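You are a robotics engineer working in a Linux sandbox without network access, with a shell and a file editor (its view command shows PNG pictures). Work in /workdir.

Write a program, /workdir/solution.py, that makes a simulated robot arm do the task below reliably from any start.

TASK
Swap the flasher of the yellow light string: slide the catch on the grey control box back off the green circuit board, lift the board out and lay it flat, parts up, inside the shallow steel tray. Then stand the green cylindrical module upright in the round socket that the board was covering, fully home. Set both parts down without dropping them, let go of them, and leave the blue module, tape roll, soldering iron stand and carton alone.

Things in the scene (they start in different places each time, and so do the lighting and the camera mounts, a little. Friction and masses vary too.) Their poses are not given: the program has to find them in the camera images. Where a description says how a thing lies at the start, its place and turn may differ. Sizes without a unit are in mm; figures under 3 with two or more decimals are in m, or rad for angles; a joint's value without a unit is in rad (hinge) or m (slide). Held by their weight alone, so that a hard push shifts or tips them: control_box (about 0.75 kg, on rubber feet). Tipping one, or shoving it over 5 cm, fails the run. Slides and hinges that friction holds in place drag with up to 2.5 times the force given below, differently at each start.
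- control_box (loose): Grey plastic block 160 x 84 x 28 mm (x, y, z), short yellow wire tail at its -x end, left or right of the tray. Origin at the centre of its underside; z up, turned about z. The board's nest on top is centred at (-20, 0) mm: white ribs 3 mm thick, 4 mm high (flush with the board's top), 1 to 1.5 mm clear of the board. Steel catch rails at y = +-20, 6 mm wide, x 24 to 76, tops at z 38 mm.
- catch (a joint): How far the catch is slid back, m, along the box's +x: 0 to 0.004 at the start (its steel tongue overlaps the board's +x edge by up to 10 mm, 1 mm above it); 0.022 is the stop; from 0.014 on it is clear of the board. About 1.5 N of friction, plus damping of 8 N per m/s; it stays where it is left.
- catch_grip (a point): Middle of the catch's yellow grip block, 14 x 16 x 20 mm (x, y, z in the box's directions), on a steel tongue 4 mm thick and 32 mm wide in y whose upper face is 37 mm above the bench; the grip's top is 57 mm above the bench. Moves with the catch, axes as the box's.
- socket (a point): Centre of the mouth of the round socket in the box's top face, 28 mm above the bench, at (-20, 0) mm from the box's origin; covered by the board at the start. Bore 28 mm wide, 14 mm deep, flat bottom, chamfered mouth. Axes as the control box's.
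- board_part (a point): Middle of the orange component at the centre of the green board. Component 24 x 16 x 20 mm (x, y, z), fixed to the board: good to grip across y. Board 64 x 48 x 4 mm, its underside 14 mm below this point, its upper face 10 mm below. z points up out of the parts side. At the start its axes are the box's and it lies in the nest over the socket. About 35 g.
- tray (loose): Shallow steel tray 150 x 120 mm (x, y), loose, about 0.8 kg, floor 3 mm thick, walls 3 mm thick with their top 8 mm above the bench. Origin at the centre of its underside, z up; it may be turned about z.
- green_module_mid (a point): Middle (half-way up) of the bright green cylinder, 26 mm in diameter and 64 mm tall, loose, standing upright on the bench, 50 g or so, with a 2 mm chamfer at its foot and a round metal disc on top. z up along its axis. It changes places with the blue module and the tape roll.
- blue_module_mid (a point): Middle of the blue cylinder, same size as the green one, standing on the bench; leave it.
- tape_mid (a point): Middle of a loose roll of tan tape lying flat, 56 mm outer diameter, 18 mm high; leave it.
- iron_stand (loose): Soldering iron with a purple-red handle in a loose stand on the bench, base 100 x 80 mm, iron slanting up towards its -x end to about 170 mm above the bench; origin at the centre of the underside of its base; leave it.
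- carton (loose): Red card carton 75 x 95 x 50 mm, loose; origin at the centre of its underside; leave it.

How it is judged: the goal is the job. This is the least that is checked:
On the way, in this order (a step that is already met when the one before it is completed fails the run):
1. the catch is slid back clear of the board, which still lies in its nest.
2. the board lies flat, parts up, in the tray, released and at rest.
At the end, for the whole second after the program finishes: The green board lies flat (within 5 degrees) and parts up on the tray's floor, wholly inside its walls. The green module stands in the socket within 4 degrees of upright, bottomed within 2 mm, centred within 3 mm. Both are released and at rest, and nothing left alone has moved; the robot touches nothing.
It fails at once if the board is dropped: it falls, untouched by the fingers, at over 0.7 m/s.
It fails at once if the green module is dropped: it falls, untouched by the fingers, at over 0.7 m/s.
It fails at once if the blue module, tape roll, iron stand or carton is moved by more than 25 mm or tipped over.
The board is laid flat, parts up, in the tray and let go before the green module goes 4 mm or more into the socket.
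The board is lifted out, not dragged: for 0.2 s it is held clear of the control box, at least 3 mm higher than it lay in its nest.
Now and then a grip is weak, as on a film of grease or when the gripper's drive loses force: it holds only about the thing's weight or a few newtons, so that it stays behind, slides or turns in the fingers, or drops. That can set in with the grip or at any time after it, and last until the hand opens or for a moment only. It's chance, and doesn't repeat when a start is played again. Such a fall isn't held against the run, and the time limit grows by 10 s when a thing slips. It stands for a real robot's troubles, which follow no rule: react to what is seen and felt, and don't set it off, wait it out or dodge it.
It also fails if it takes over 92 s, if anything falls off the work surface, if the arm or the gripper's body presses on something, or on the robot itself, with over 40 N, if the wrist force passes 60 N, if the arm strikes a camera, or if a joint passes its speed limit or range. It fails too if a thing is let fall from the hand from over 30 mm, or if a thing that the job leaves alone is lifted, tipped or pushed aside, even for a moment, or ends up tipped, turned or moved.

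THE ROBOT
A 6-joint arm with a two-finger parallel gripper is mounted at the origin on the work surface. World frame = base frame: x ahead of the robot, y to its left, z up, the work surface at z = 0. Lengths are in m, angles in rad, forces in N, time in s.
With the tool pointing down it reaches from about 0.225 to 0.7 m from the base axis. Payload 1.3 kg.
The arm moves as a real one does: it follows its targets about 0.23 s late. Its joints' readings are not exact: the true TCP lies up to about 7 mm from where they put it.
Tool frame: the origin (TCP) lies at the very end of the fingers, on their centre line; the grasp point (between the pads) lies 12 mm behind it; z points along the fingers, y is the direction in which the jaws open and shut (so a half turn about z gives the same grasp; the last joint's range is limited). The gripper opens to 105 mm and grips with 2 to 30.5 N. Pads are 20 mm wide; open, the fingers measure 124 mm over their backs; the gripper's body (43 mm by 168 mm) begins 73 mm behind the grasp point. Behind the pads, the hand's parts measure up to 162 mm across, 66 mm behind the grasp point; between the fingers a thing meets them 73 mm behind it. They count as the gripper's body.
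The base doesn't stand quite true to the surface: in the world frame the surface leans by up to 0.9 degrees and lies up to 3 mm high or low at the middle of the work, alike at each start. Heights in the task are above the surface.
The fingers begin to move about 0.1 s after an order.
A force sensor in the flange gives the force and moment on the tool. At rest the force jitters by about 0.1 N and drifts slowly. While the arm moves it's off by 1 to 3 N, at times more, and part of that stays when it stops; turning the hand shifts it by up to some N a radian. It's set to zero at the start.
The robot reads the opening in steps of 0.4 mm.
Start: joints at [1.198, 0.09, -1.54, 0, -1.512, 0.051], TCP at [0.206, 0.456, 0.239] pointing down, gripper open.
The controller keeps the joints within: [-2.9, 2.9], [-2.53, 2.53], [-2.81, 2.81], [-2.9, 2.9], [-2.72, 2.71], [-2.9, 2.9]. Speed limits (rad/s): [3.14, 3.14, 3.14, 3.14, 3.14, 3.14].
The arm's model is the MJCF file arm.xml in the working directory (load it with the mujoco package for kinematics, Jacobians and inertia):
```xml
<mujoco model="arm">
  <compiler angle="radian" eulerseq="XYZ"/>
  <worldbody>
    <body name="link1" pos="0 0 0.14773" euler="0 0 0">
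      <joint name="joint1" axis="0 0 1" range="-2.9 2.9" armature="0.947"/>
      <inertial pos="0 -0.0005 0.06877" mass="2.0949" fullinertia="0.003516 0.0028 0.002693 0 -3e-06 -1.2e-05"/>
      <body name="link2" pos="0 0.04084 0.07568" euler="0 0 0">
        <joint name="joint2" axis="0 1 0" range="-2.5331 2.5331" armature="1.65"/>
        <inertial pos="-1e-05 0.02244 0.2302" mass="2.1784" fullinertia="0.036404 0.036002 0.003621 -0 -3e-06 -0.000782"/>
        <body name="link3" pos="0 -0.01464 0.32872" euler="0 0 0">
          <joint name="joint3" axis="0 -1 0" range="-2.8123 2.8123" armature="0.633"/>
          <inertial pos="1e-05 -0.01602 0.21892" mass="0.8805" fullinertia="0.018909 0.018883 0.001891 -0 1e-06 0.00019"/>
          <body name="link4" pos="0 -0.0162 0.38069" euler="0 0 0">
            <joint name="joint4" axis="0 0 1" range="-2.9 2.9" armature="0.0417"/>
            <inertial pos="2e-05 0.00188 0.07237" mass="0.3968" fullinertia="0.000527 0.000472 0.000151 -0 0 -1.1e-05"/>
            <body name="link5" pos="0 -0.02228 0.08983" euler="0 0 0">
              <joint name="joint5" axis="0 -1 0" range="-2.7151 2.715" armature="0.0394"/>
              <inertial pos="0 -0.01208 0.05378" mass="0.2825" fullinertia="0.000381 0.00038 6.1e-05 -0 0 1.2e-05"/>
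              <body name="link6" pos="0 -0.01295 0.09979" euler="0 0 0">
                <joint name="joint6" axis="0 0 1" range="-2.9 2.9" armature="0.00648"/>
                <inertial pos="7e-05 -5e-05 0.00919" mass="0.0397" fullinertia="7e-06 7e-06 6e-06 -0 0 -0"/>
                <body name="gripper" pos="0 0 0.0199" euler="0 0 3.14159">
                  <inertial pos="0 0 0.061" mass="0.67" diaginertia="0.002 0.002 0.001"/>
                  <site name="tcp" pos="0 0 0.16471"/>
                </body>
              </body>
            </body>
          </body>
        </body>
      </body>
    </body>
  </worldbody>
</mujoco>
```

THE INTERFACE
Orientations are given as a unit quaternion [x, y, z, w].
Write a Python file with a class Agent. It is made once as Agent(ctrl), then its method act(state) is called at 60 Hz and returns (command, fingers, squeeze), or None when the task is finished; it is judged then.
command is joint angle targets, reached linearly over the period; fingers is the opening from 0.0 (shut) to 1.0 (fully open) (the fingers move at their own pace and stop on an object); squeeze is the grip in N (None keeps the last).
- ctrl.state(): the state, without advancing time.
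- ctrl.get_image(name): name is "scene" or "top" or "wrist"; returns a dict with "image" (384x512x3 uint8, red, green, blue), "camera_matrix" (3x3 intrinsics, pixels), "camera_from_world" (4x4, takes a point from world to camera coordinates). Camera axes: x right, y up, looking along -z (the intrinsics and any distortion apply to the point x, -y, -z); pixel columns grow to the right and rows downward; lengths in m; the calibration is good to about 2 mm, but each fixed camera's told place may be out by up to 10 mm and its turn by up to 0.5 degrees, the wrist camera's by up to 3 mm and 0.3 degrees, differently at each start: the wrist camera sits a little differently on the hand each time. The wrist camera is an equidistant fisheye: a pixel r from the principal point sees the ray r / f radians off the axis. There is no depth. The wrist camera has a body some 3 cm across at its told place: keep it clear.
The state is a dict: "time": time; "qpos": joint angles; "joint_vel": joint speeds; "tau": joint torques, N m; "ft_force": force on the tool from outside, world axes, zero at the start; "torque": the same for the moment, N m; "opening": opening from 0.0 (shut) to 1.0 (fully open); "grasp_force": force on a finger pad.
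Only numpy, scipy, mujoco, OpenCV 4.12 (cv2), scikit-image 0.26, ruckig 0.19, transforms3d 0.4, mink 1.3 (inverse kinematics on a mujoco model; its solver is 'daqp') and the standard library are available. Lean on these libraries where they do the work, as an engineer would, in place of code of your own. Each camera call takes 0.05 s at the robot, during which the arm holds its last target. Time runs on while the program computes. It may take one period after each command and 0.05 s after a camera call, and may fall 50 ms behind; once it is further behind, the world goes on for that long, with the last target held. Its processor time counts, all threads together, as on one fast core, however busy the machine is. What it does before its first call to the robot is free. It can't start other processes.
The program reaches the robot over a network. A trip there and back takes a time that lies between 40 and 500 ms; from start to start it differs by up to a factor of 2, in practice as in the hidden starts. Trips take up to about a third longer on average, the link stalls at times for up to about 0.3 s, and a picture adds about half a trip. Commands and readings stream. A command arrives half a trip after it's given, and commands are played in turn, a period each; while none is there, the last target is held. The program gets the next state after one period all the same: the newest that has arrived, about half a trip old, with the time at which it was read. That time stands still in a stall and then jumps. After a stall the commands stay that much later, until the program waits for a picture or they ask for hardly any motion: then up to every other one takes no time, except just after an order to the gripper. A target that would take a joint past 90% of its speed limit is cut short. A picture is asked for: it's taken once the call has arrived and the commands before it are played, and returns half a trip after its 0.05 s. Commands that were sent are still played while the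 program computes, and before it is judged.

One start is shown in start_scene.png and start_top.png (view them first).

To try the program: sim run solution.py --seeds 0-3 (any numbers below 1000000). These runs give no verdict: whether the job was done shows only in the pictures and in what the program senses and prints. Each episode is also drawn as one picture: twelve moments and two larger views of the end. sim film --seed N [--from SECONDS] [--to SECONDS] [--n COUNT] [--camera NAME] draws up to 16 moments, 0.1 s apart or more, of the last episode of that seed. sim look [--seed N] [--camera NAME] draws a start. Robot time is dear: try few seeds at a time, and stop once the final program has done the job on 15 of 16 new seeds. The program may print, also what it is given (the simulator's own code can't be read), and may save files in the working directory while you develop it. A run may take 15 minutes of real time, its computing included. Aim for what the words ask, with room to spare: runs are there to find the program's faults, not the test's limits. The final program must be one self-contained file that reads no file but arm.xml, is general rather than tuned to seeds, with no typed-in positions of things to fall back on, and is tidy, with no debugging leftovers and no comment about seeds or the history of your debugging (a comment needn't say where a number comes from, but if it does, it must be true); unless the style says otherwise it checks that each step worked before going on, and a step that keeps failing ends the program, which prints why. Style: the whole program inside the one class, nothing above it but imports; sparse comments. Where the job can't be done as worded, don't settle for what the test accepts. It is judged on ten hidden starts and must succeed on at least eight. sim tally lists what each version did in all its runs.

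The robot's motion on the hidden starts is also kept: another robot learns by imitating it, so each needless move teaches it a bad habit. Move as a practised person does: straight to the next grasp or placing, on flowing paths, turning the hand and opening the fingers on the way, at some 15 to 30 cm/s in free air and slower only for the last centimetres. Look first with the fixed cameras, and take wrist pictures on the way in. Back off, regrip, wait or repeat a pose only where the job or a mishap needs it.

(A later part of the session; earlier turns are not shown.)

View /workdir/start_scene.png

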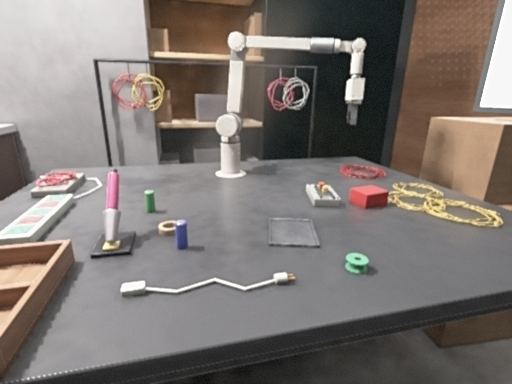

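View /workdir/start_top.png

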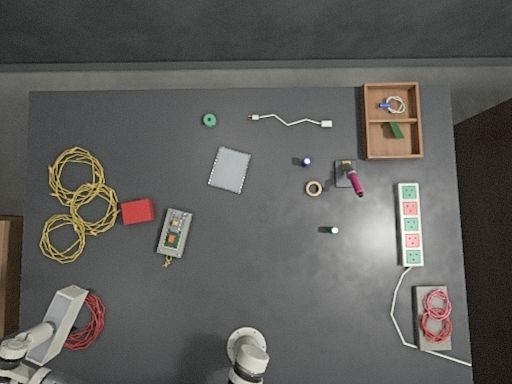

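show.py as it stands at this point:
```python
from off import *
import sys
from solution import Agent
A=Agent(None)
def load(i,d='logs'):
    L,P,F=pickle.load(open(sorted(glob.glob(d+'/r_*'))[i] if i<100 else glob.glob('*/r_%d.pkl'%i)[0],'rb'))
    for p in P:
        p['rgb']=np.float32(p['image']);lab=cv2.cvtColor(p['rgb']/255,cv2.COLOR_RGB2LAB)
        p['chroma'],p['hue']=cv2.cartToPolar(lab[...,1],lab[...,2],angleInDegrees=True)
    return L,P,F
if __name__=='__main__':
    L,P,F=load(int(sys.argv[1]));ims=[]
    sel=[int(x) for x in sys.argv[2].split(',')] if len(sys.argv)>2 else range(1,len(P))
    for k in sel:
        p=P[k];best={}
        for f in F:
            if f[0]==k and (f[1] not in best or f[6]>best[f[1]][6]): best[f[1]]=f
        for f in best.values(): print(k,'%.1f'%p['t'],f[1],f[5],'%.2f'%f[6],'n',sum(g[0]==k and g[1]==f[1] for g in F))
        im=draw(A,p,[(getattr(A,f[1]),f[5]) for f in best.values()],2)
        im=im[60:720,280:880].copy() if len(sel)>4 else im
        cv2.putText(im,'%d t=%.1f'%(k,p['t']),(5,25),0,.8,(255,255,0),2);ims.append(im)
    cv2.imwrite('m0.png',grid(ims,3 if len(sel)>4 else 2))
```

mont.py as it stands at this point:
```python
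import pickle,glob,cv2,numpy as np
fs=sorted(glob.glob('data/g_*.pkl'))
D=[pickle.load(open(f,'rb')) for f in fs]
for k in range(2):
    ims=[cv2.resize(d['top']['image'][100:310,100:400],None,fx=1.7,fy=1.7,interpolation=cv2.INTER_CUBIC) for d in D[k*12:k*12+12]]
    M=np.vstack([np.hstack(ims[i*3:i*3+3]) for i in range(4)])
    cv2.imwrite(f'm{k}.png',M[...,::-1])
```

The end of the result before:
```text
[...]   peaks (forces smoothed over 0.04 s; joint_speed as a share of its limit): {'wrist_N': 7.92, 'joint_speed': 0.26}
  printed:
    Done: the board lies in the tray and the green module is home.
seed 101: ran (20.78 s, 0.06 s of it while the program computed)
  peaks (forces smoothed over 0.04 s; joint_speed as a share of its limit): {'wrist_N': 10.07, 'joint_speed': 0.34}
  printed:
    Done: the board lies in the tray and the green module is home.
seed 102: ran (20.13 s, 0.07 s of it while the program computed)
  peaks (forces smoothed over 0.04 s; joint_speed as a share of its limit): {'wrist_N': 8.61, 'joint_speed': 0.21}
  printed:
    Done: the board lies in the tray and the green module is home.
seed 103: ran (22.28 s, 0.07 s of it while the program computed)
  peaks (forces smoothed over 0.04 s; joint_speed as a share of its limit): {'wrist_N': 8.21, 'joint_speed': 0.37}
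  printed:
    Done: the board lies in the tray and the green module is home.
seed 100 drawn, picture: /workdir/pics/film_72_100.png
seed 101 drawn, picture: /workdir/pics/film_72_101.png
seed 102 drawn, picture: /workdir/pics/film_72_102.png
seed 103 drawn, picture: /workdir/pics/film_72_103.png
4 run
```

```bash
cd /workdir && sim tally | tail -2; python -c "
import cv2;print(cv2.imread('pics/film_72_100.png').shape)"
```

View /workdir/pics/film_72_100.png

```text
version 13, dev.py: 1 runs, on seeds 35; peak wrist force 8 N, highest fall 0 mm, largest shift of a thing to be left alone 0 mm
version 14, solution.py as it stands: 4 runs, on seeds 100-103; peak wrist force 10 N, highest fall 0 mm, largest shift of a thing to be left alone 0 mm
(1125, 1200, 3)
```

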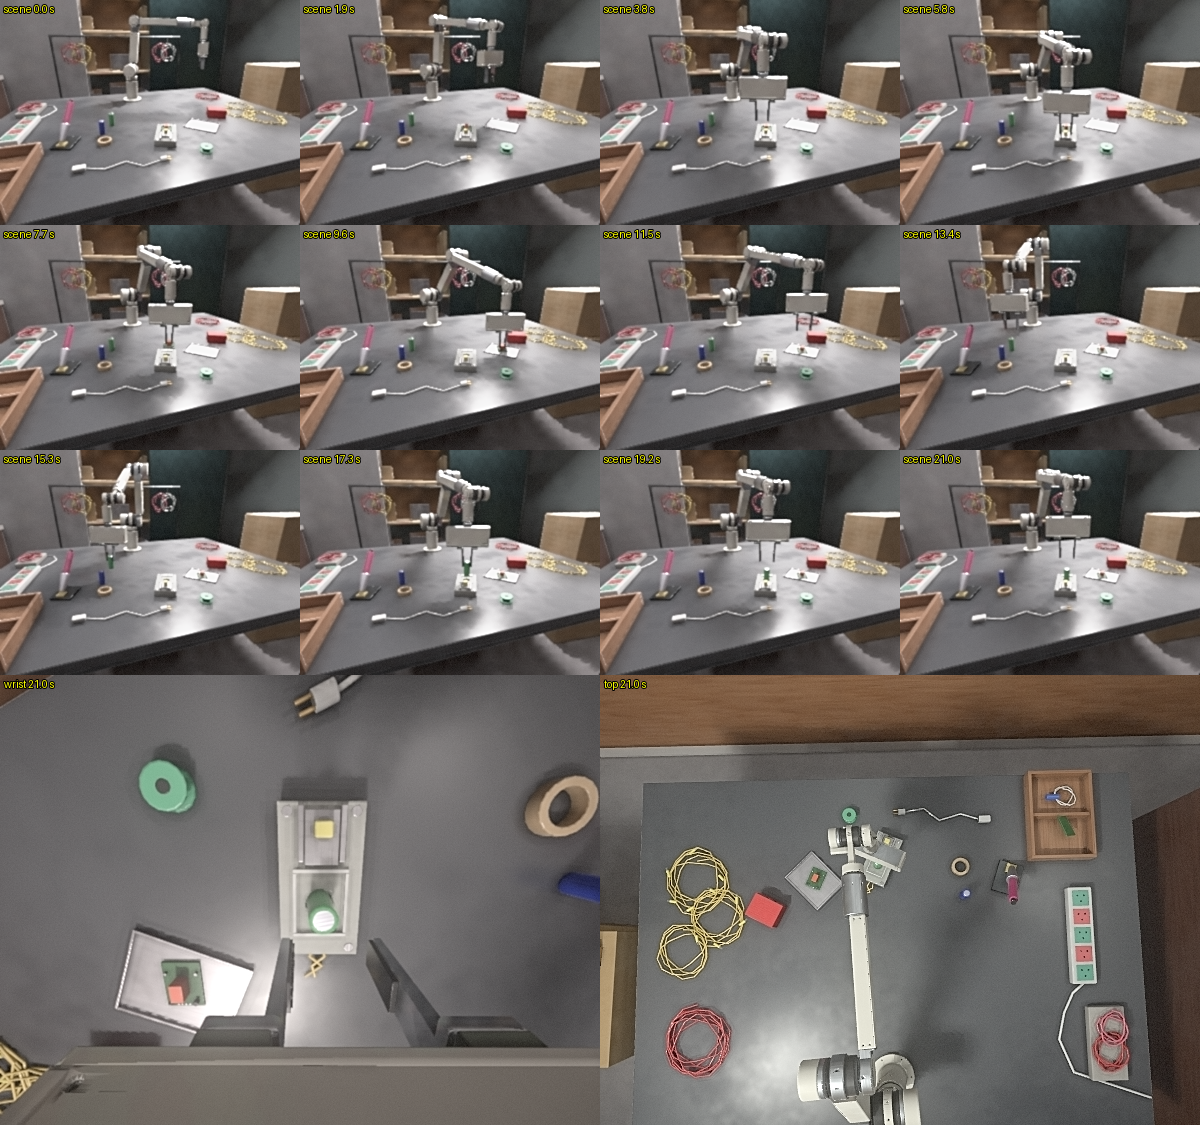

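```bash
cd /workdir && sim run solution.py --seeds 104-109 | grep -v drawn; sim tally | tail -1
```

```text
seed 104: ran (20.47 s, 0.07 s of it while the program computed)
  peaks (forces smoothed over 0.04 s; joint_speed as a share of its limit): {'wrist_N': 8.65, 'joint_speed': 0.2}
  printed:
    Done: the board lies in the tray and the green module is home.
seed 105: ran (22.05 s, 0.06 s of it while the program computed)
  peaks (forces smoothed over 0.04 s; joint_speed as a share of its limit): {'wrist_N': 10.67, 'joint_speed': 0.21}
  printed:
    Done: the board lies in the tray and the green module is home.
seed 106: ran (21.22 s, 0.07 s of it while the program computed)
  peaks (forces smoothed over 0.04 s; joint_speed as a share of its limit): {'wrist_N': 7.31, 'joint_speed': 0.31}
  printed:
    Done: the board lies in the tray and the green module is home.
seed 107: ran (22.3 s, 0.07 s of it while the program computed)
  peaks (forces smoothed over 0.04 s; joint_speed as a share of its limit): {'wrist_N': 8.44, 'joint_speed': 0.21}
  printed:
    Done: the board lies in the tray and the green module is home.
seed 108: ran (21.05 s, 0.06 s of it while the program computed)
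  peaks (forces smoothed over 0.04 s; joint_speed as a share of its limit): {'wrist_N': 10.81, 'joint_speed': 0.2}
  printed:
    Done: the board lies in the tray and the green module is home.
seed 109: ran (19.98 s, 0.06 s of it while the program computed)
  peaks (forces smoothed over 0.04 s; joint_speed as a share of its limit): {'wrist_N': 10.27, 'joint_speed': 0.26}
  printed:
    Done: the board lies in the tray and the green module is home.
6 run
version 14, solution.py as it stands: 10 runs, on seeds 100-109; peak wrist force 11 N, highest fall 0 mm, largest shift of a thing to be left alone 0 mm
```

```bash
cd /workdir && sim run solution.py --seeds 110-115 | grep -v drawn; sim tally | tail -1; python - <<'E'
import cv2,glob,numpy as np
ims=[]
for s in range(100,116):
    im=cv2.imread(glob.glob('pics/film_*_%d.png'%s)[-1])[675:,:600].copy()
    cv2.putText(im,str(s),(500,30),0,1,(0,255,255),2);ims.append(im[:400])
for k in (0,1): cv2.imwrite('m%d.png'%k,np.vstack([np.hstack(ims[8*k+i:8*k+i+2]) for i in (0,2,4,6)]))
E
```

```text
seed 110: ran (20.87 s, 0.07 s of it while the program computed)
  peaks (forces smoothed over 0.04 s; joint_speed as a share of its limit): {'wrist_N': 8.39, 'joint_speed': 0.36}
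  printed:
    Done: the board lies in the tray and the green module is home.
seed 111: ran (21.1 s, 0.07 s of it while the program computed)
  peaks (forces smoothed over 0.04 s; joint_speed as a share of its limit): {'wrist_N': 8.43, 'joint_speed': 0.21}
  printed:
    Done: the board lies in the tray and the green module is home.
seed 112: ran (20.55 s, 0.07 s of it while the program computed)
  peaks (forces smoothed over 0.04 s; joint_speed as a share of its limit): {'wrist_N': 8.97, 'joint_speed': 0.33}
  printed:
    Done: the board lies in the tray and the green module is home.
seed 113: ran (20.78 s, 0.07 s of it while the program computed)
  peaks (forces smoothed over 0.04 s; joint_speed as a share of its limit): {'wrist_N': 11.37, 'joint_speed': 0.23}
  printed:
    Done: the board lies in the tray and the green module is home.
seed 114: ran (21.24 s, 0.06 s of it while the program computed)
  peaks (forces smoothed over 0.04 s; joint_speed as a share of its limit): {'wrist_N': 9.99, 'joint_speed': 0.21}
  printed:
    The grip is weak; taking hold again.
    Done: the board lies in the tray and the green module is home.
seed 115: ran (20.52 s, 0.06 s of it while the program computed)
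  peaks (forces smoothed over 0.04 s; joint_speed as a share of its limit): {'wrist_N': 8.92, 'joint_speed': 0.2}
  printed:
    Done: the board lies in the tray and the green module is home.
6 run
version 14, solution.py as it stands: 16 runs, on seeds 100-115; peak wrist force 11 N, highest fall 0 mm, largest shift of a thing to be left alone 0 mm
```

View /workdir/m0.png

View /workdir/m1.png

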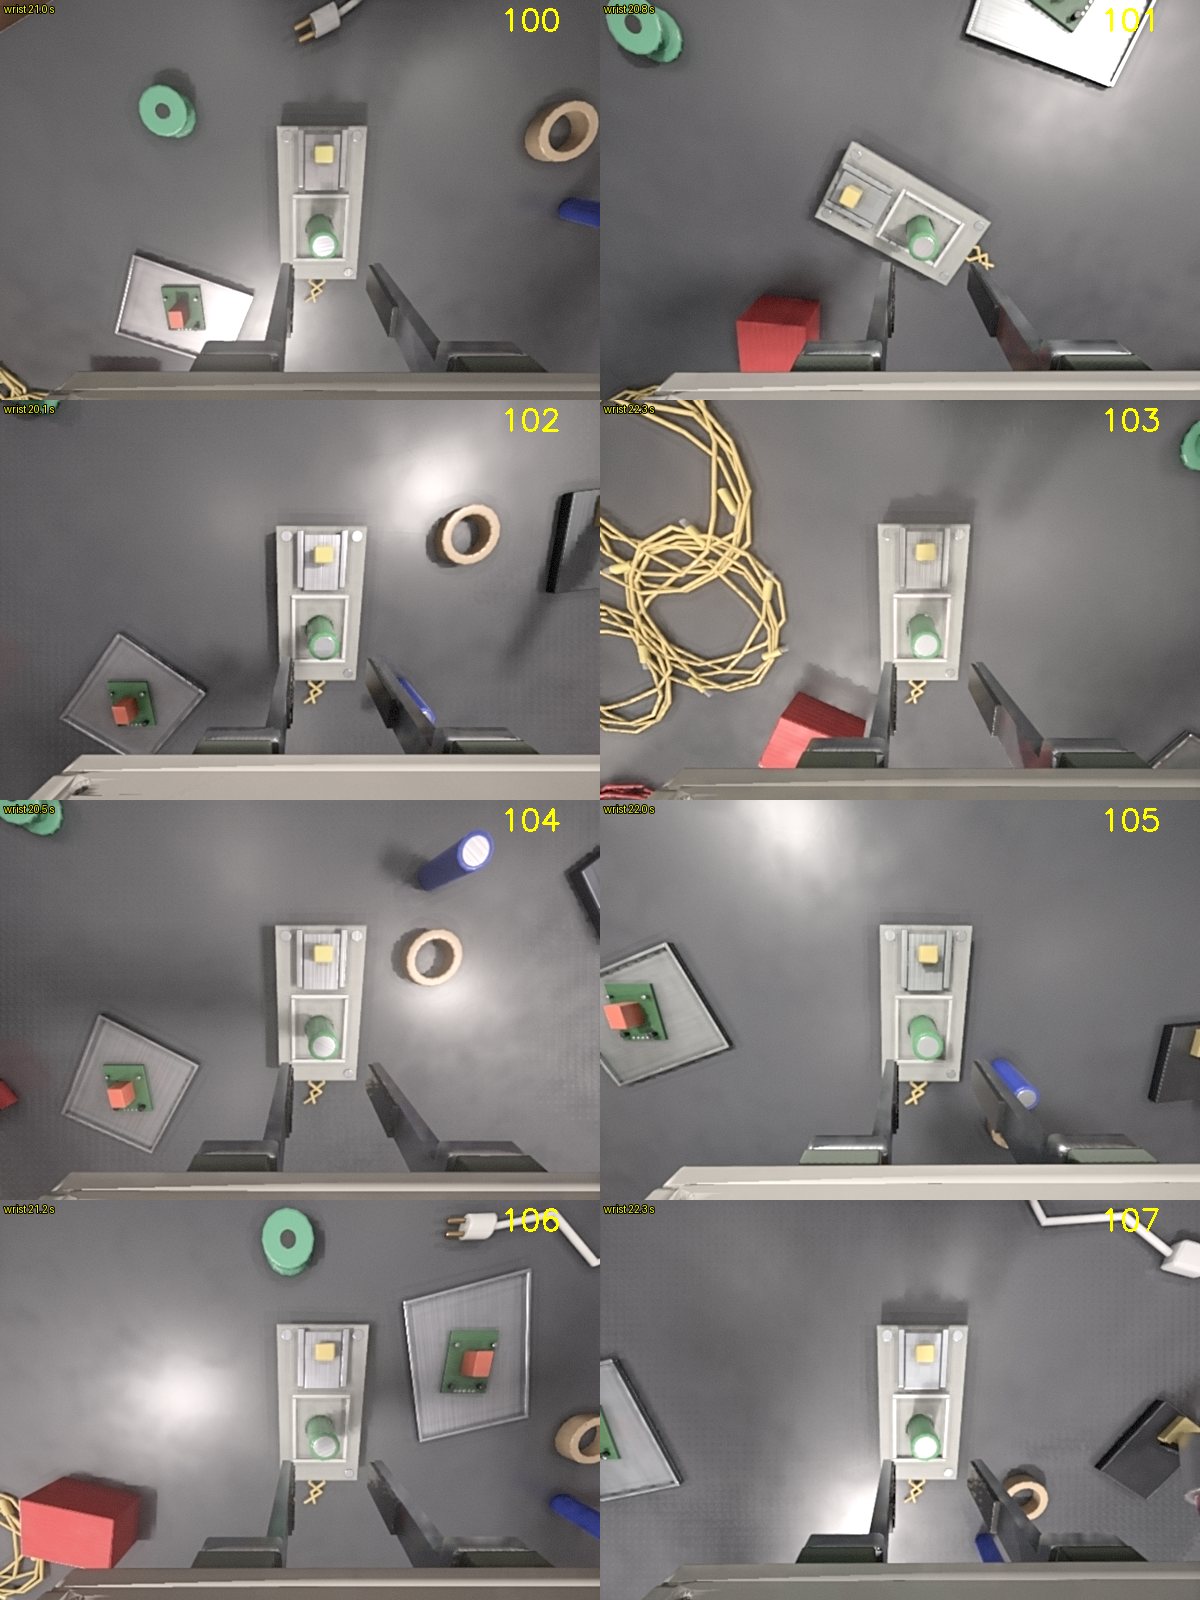

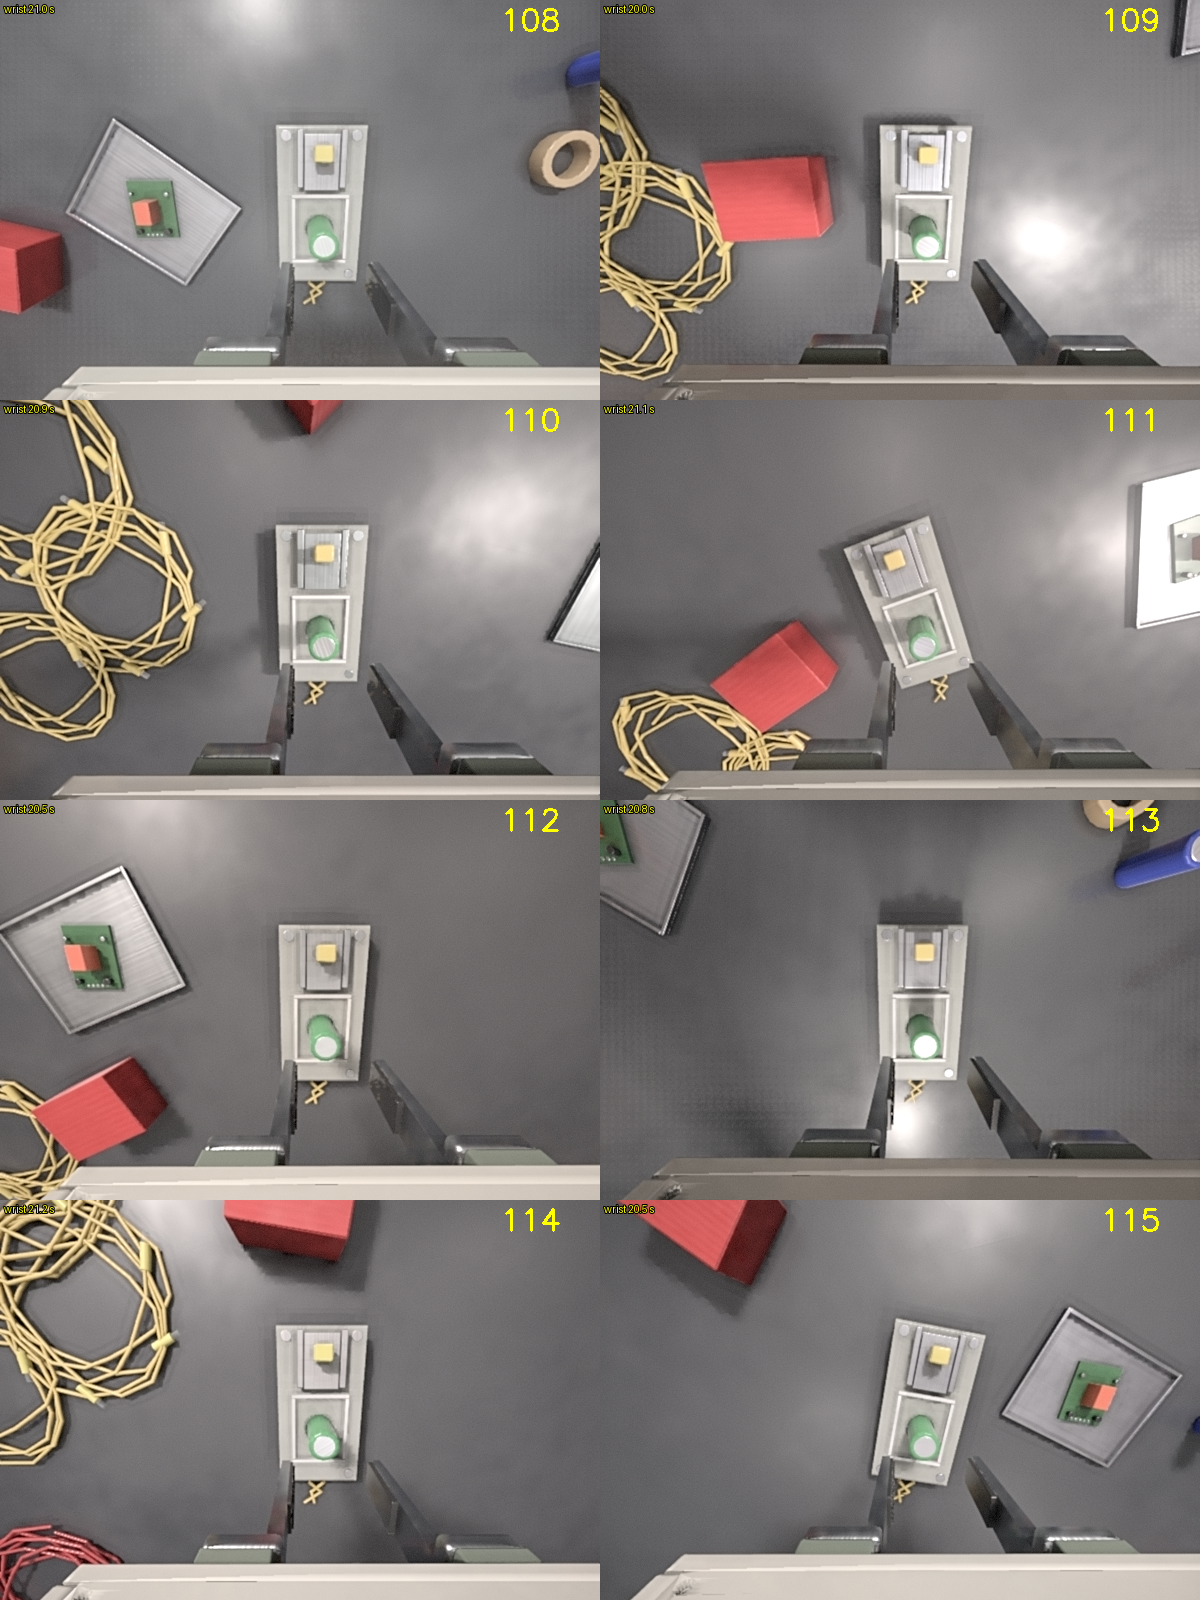

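```bash
cd /workdir && python - <<'E'
import cv2,glob,numpy as np
ims=[]
for s in (101,103,105,107,109,110,111,113,114):
    im=cv2.imread(glob.glob('pics/film_*_%d.png'%s)[-1])[675:,600:][90:330,120:460]
    im=cv2.resize(im,None,fx=1.6,fy=1.6,interpolation=cv2.INTER_CUBIC)
    cv2.putText(im,str(s),(5,30),0,1,(0,255,255),2);ims.append(im)
cv2.imwrite('m0.png',np.vstack([np.hstack(ims[i:i+3]) for i in (0,3,6)]))
E
cat > t19.py <<'E'
from show import *
from scipy.spatial import KDTree
import collections
D=[pickle.load(open(f,'rb')) for f in sorted(glob.glob('data/g_*.pkl'))]
class C:
    def get_image(s,n): return dict(d[n])
A.ctrl=C();rng=np.random.default_rng(0);res=collections.Counter()
def go(p):
    for v in np.linspace(A.goal,p,25):A.solve(A.commanded,v)
    A.goal=A.target=p.copy()
for d in D:
    top=A.look('top');run(A.find_box(top));run(A.find_tray(top));run(A.find_others(top))
    A.obstacles.append(A.at(A.box,[[x,y,.03] for x in np.linspace(-.08,.08,9) for y in np.linspace(-.04,.04,5)]))
    for k in range(3):
        c=A.module[:3]+rng.uniform(0,.8)*(A.box[:3]-A.module[:3])+rng.normal(0,.02,3);c[2]=.013
        dist=KDTree(np.vstack(A.obstacles)[:,:2]).query(c[:2])[0]
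        if dist<.035: continue
        h=rng.uniform(-3,3);axis=np.r_[np.cos(h),np.sin(h),0]
        A.commanded.update(d['st']['qpos']);A.goal=np.array([.205,.455,.237,1.15,0,0]);go(A.over(c+[0,0,.12],A.box[3]))
        step='view'
        try:
            A.gap=.07;go(run(A.best_pose([A.over(c+.05*a+[0,0,.1],np.arctan2(a[1],a[0]))+[0,0,0,0,p,0] for p in(.35,.1) for a in(axis,-axis)])))
            step='grasp';A.gap=.044
            g=run(A.best_pose([A.unwrap(np.r_[c+.002*axis-[0,0,.003],h+t,p,0]) for s in(.8,.55) for t,p in((0,s),(np.pi,-s))]))
            go(g+[0,0,.12,0,0,0]);step='stand';A.gap=0
            spots=np.mgrid[0.3:0.6:0.02,-0.3:0.3:0.02].reshape(2,-1).T
            room=KDTree(np.vstack(A.obstacles+[A.at(A.tray,A.tray_outline(None)[:,:3])])[:,:2]).query(spots)[0]
            spot=spots[np.argmax(np.minimum(room,.12)-.1*np.linalg.norm(spots-A.goal[:2],axis=1))]
            run(A.upright_at(np.r_[spot,.032],A.held_in(g,c,axis)));res['ok']+=1
        except A.Failure: res[step]+=1;print(step,c,h,dist)
print(res)
E
python t19.py; md5sum solution.py
```

View /workdir/m0.png

```text
grasp [ 0.6404 -0.1559  0.013 ] -0.8097230534503761 0.05178984722762584
grasp [ 0.6188 -0.2053  0.013 ] 2.662808561652545 0.04351162471372748
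view [ 0.6876 -0.1615  0.013 ] -0.3646264088501612 0.15201653419970726
grasp [ 0.5824 -0.1741  0.013 ] 0.34101294032394147 0.06833008398222597
Counter({'ok': 58, 'grasp': 3, 'view': 1})
a79c461f6bec3ecf8953a9450e571325  solution.py
```

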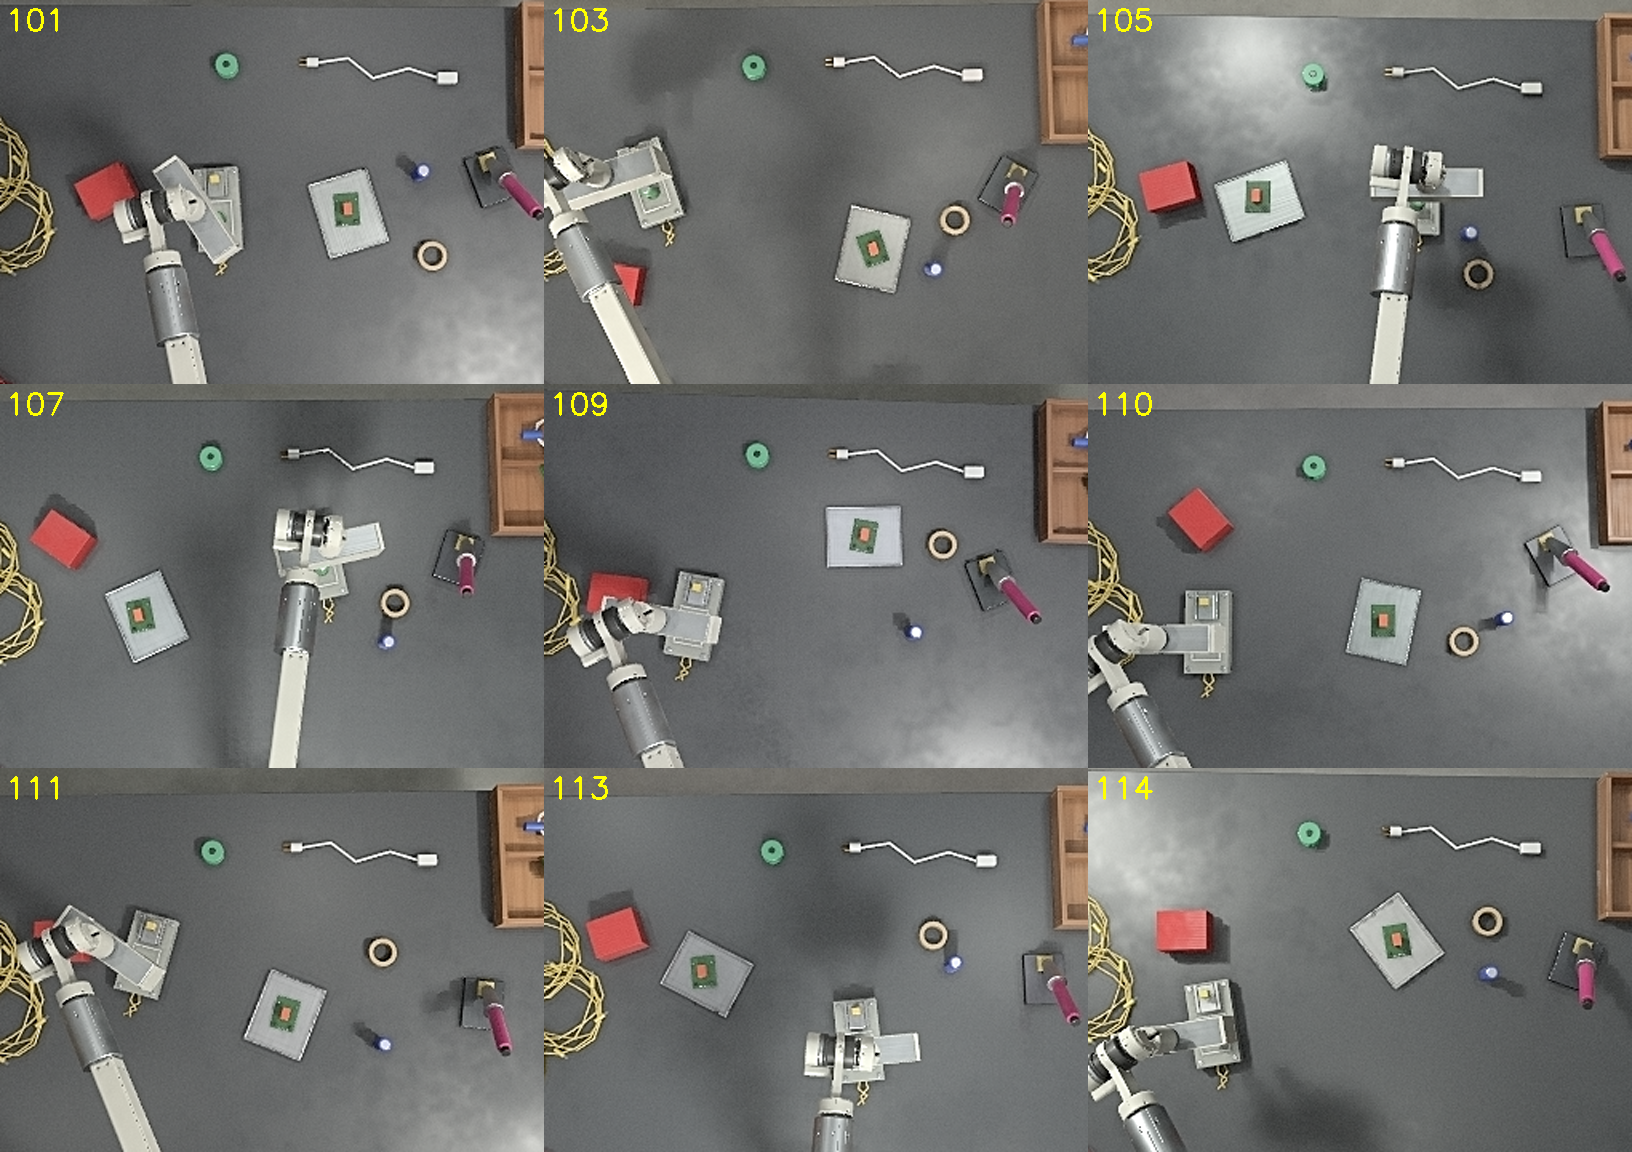

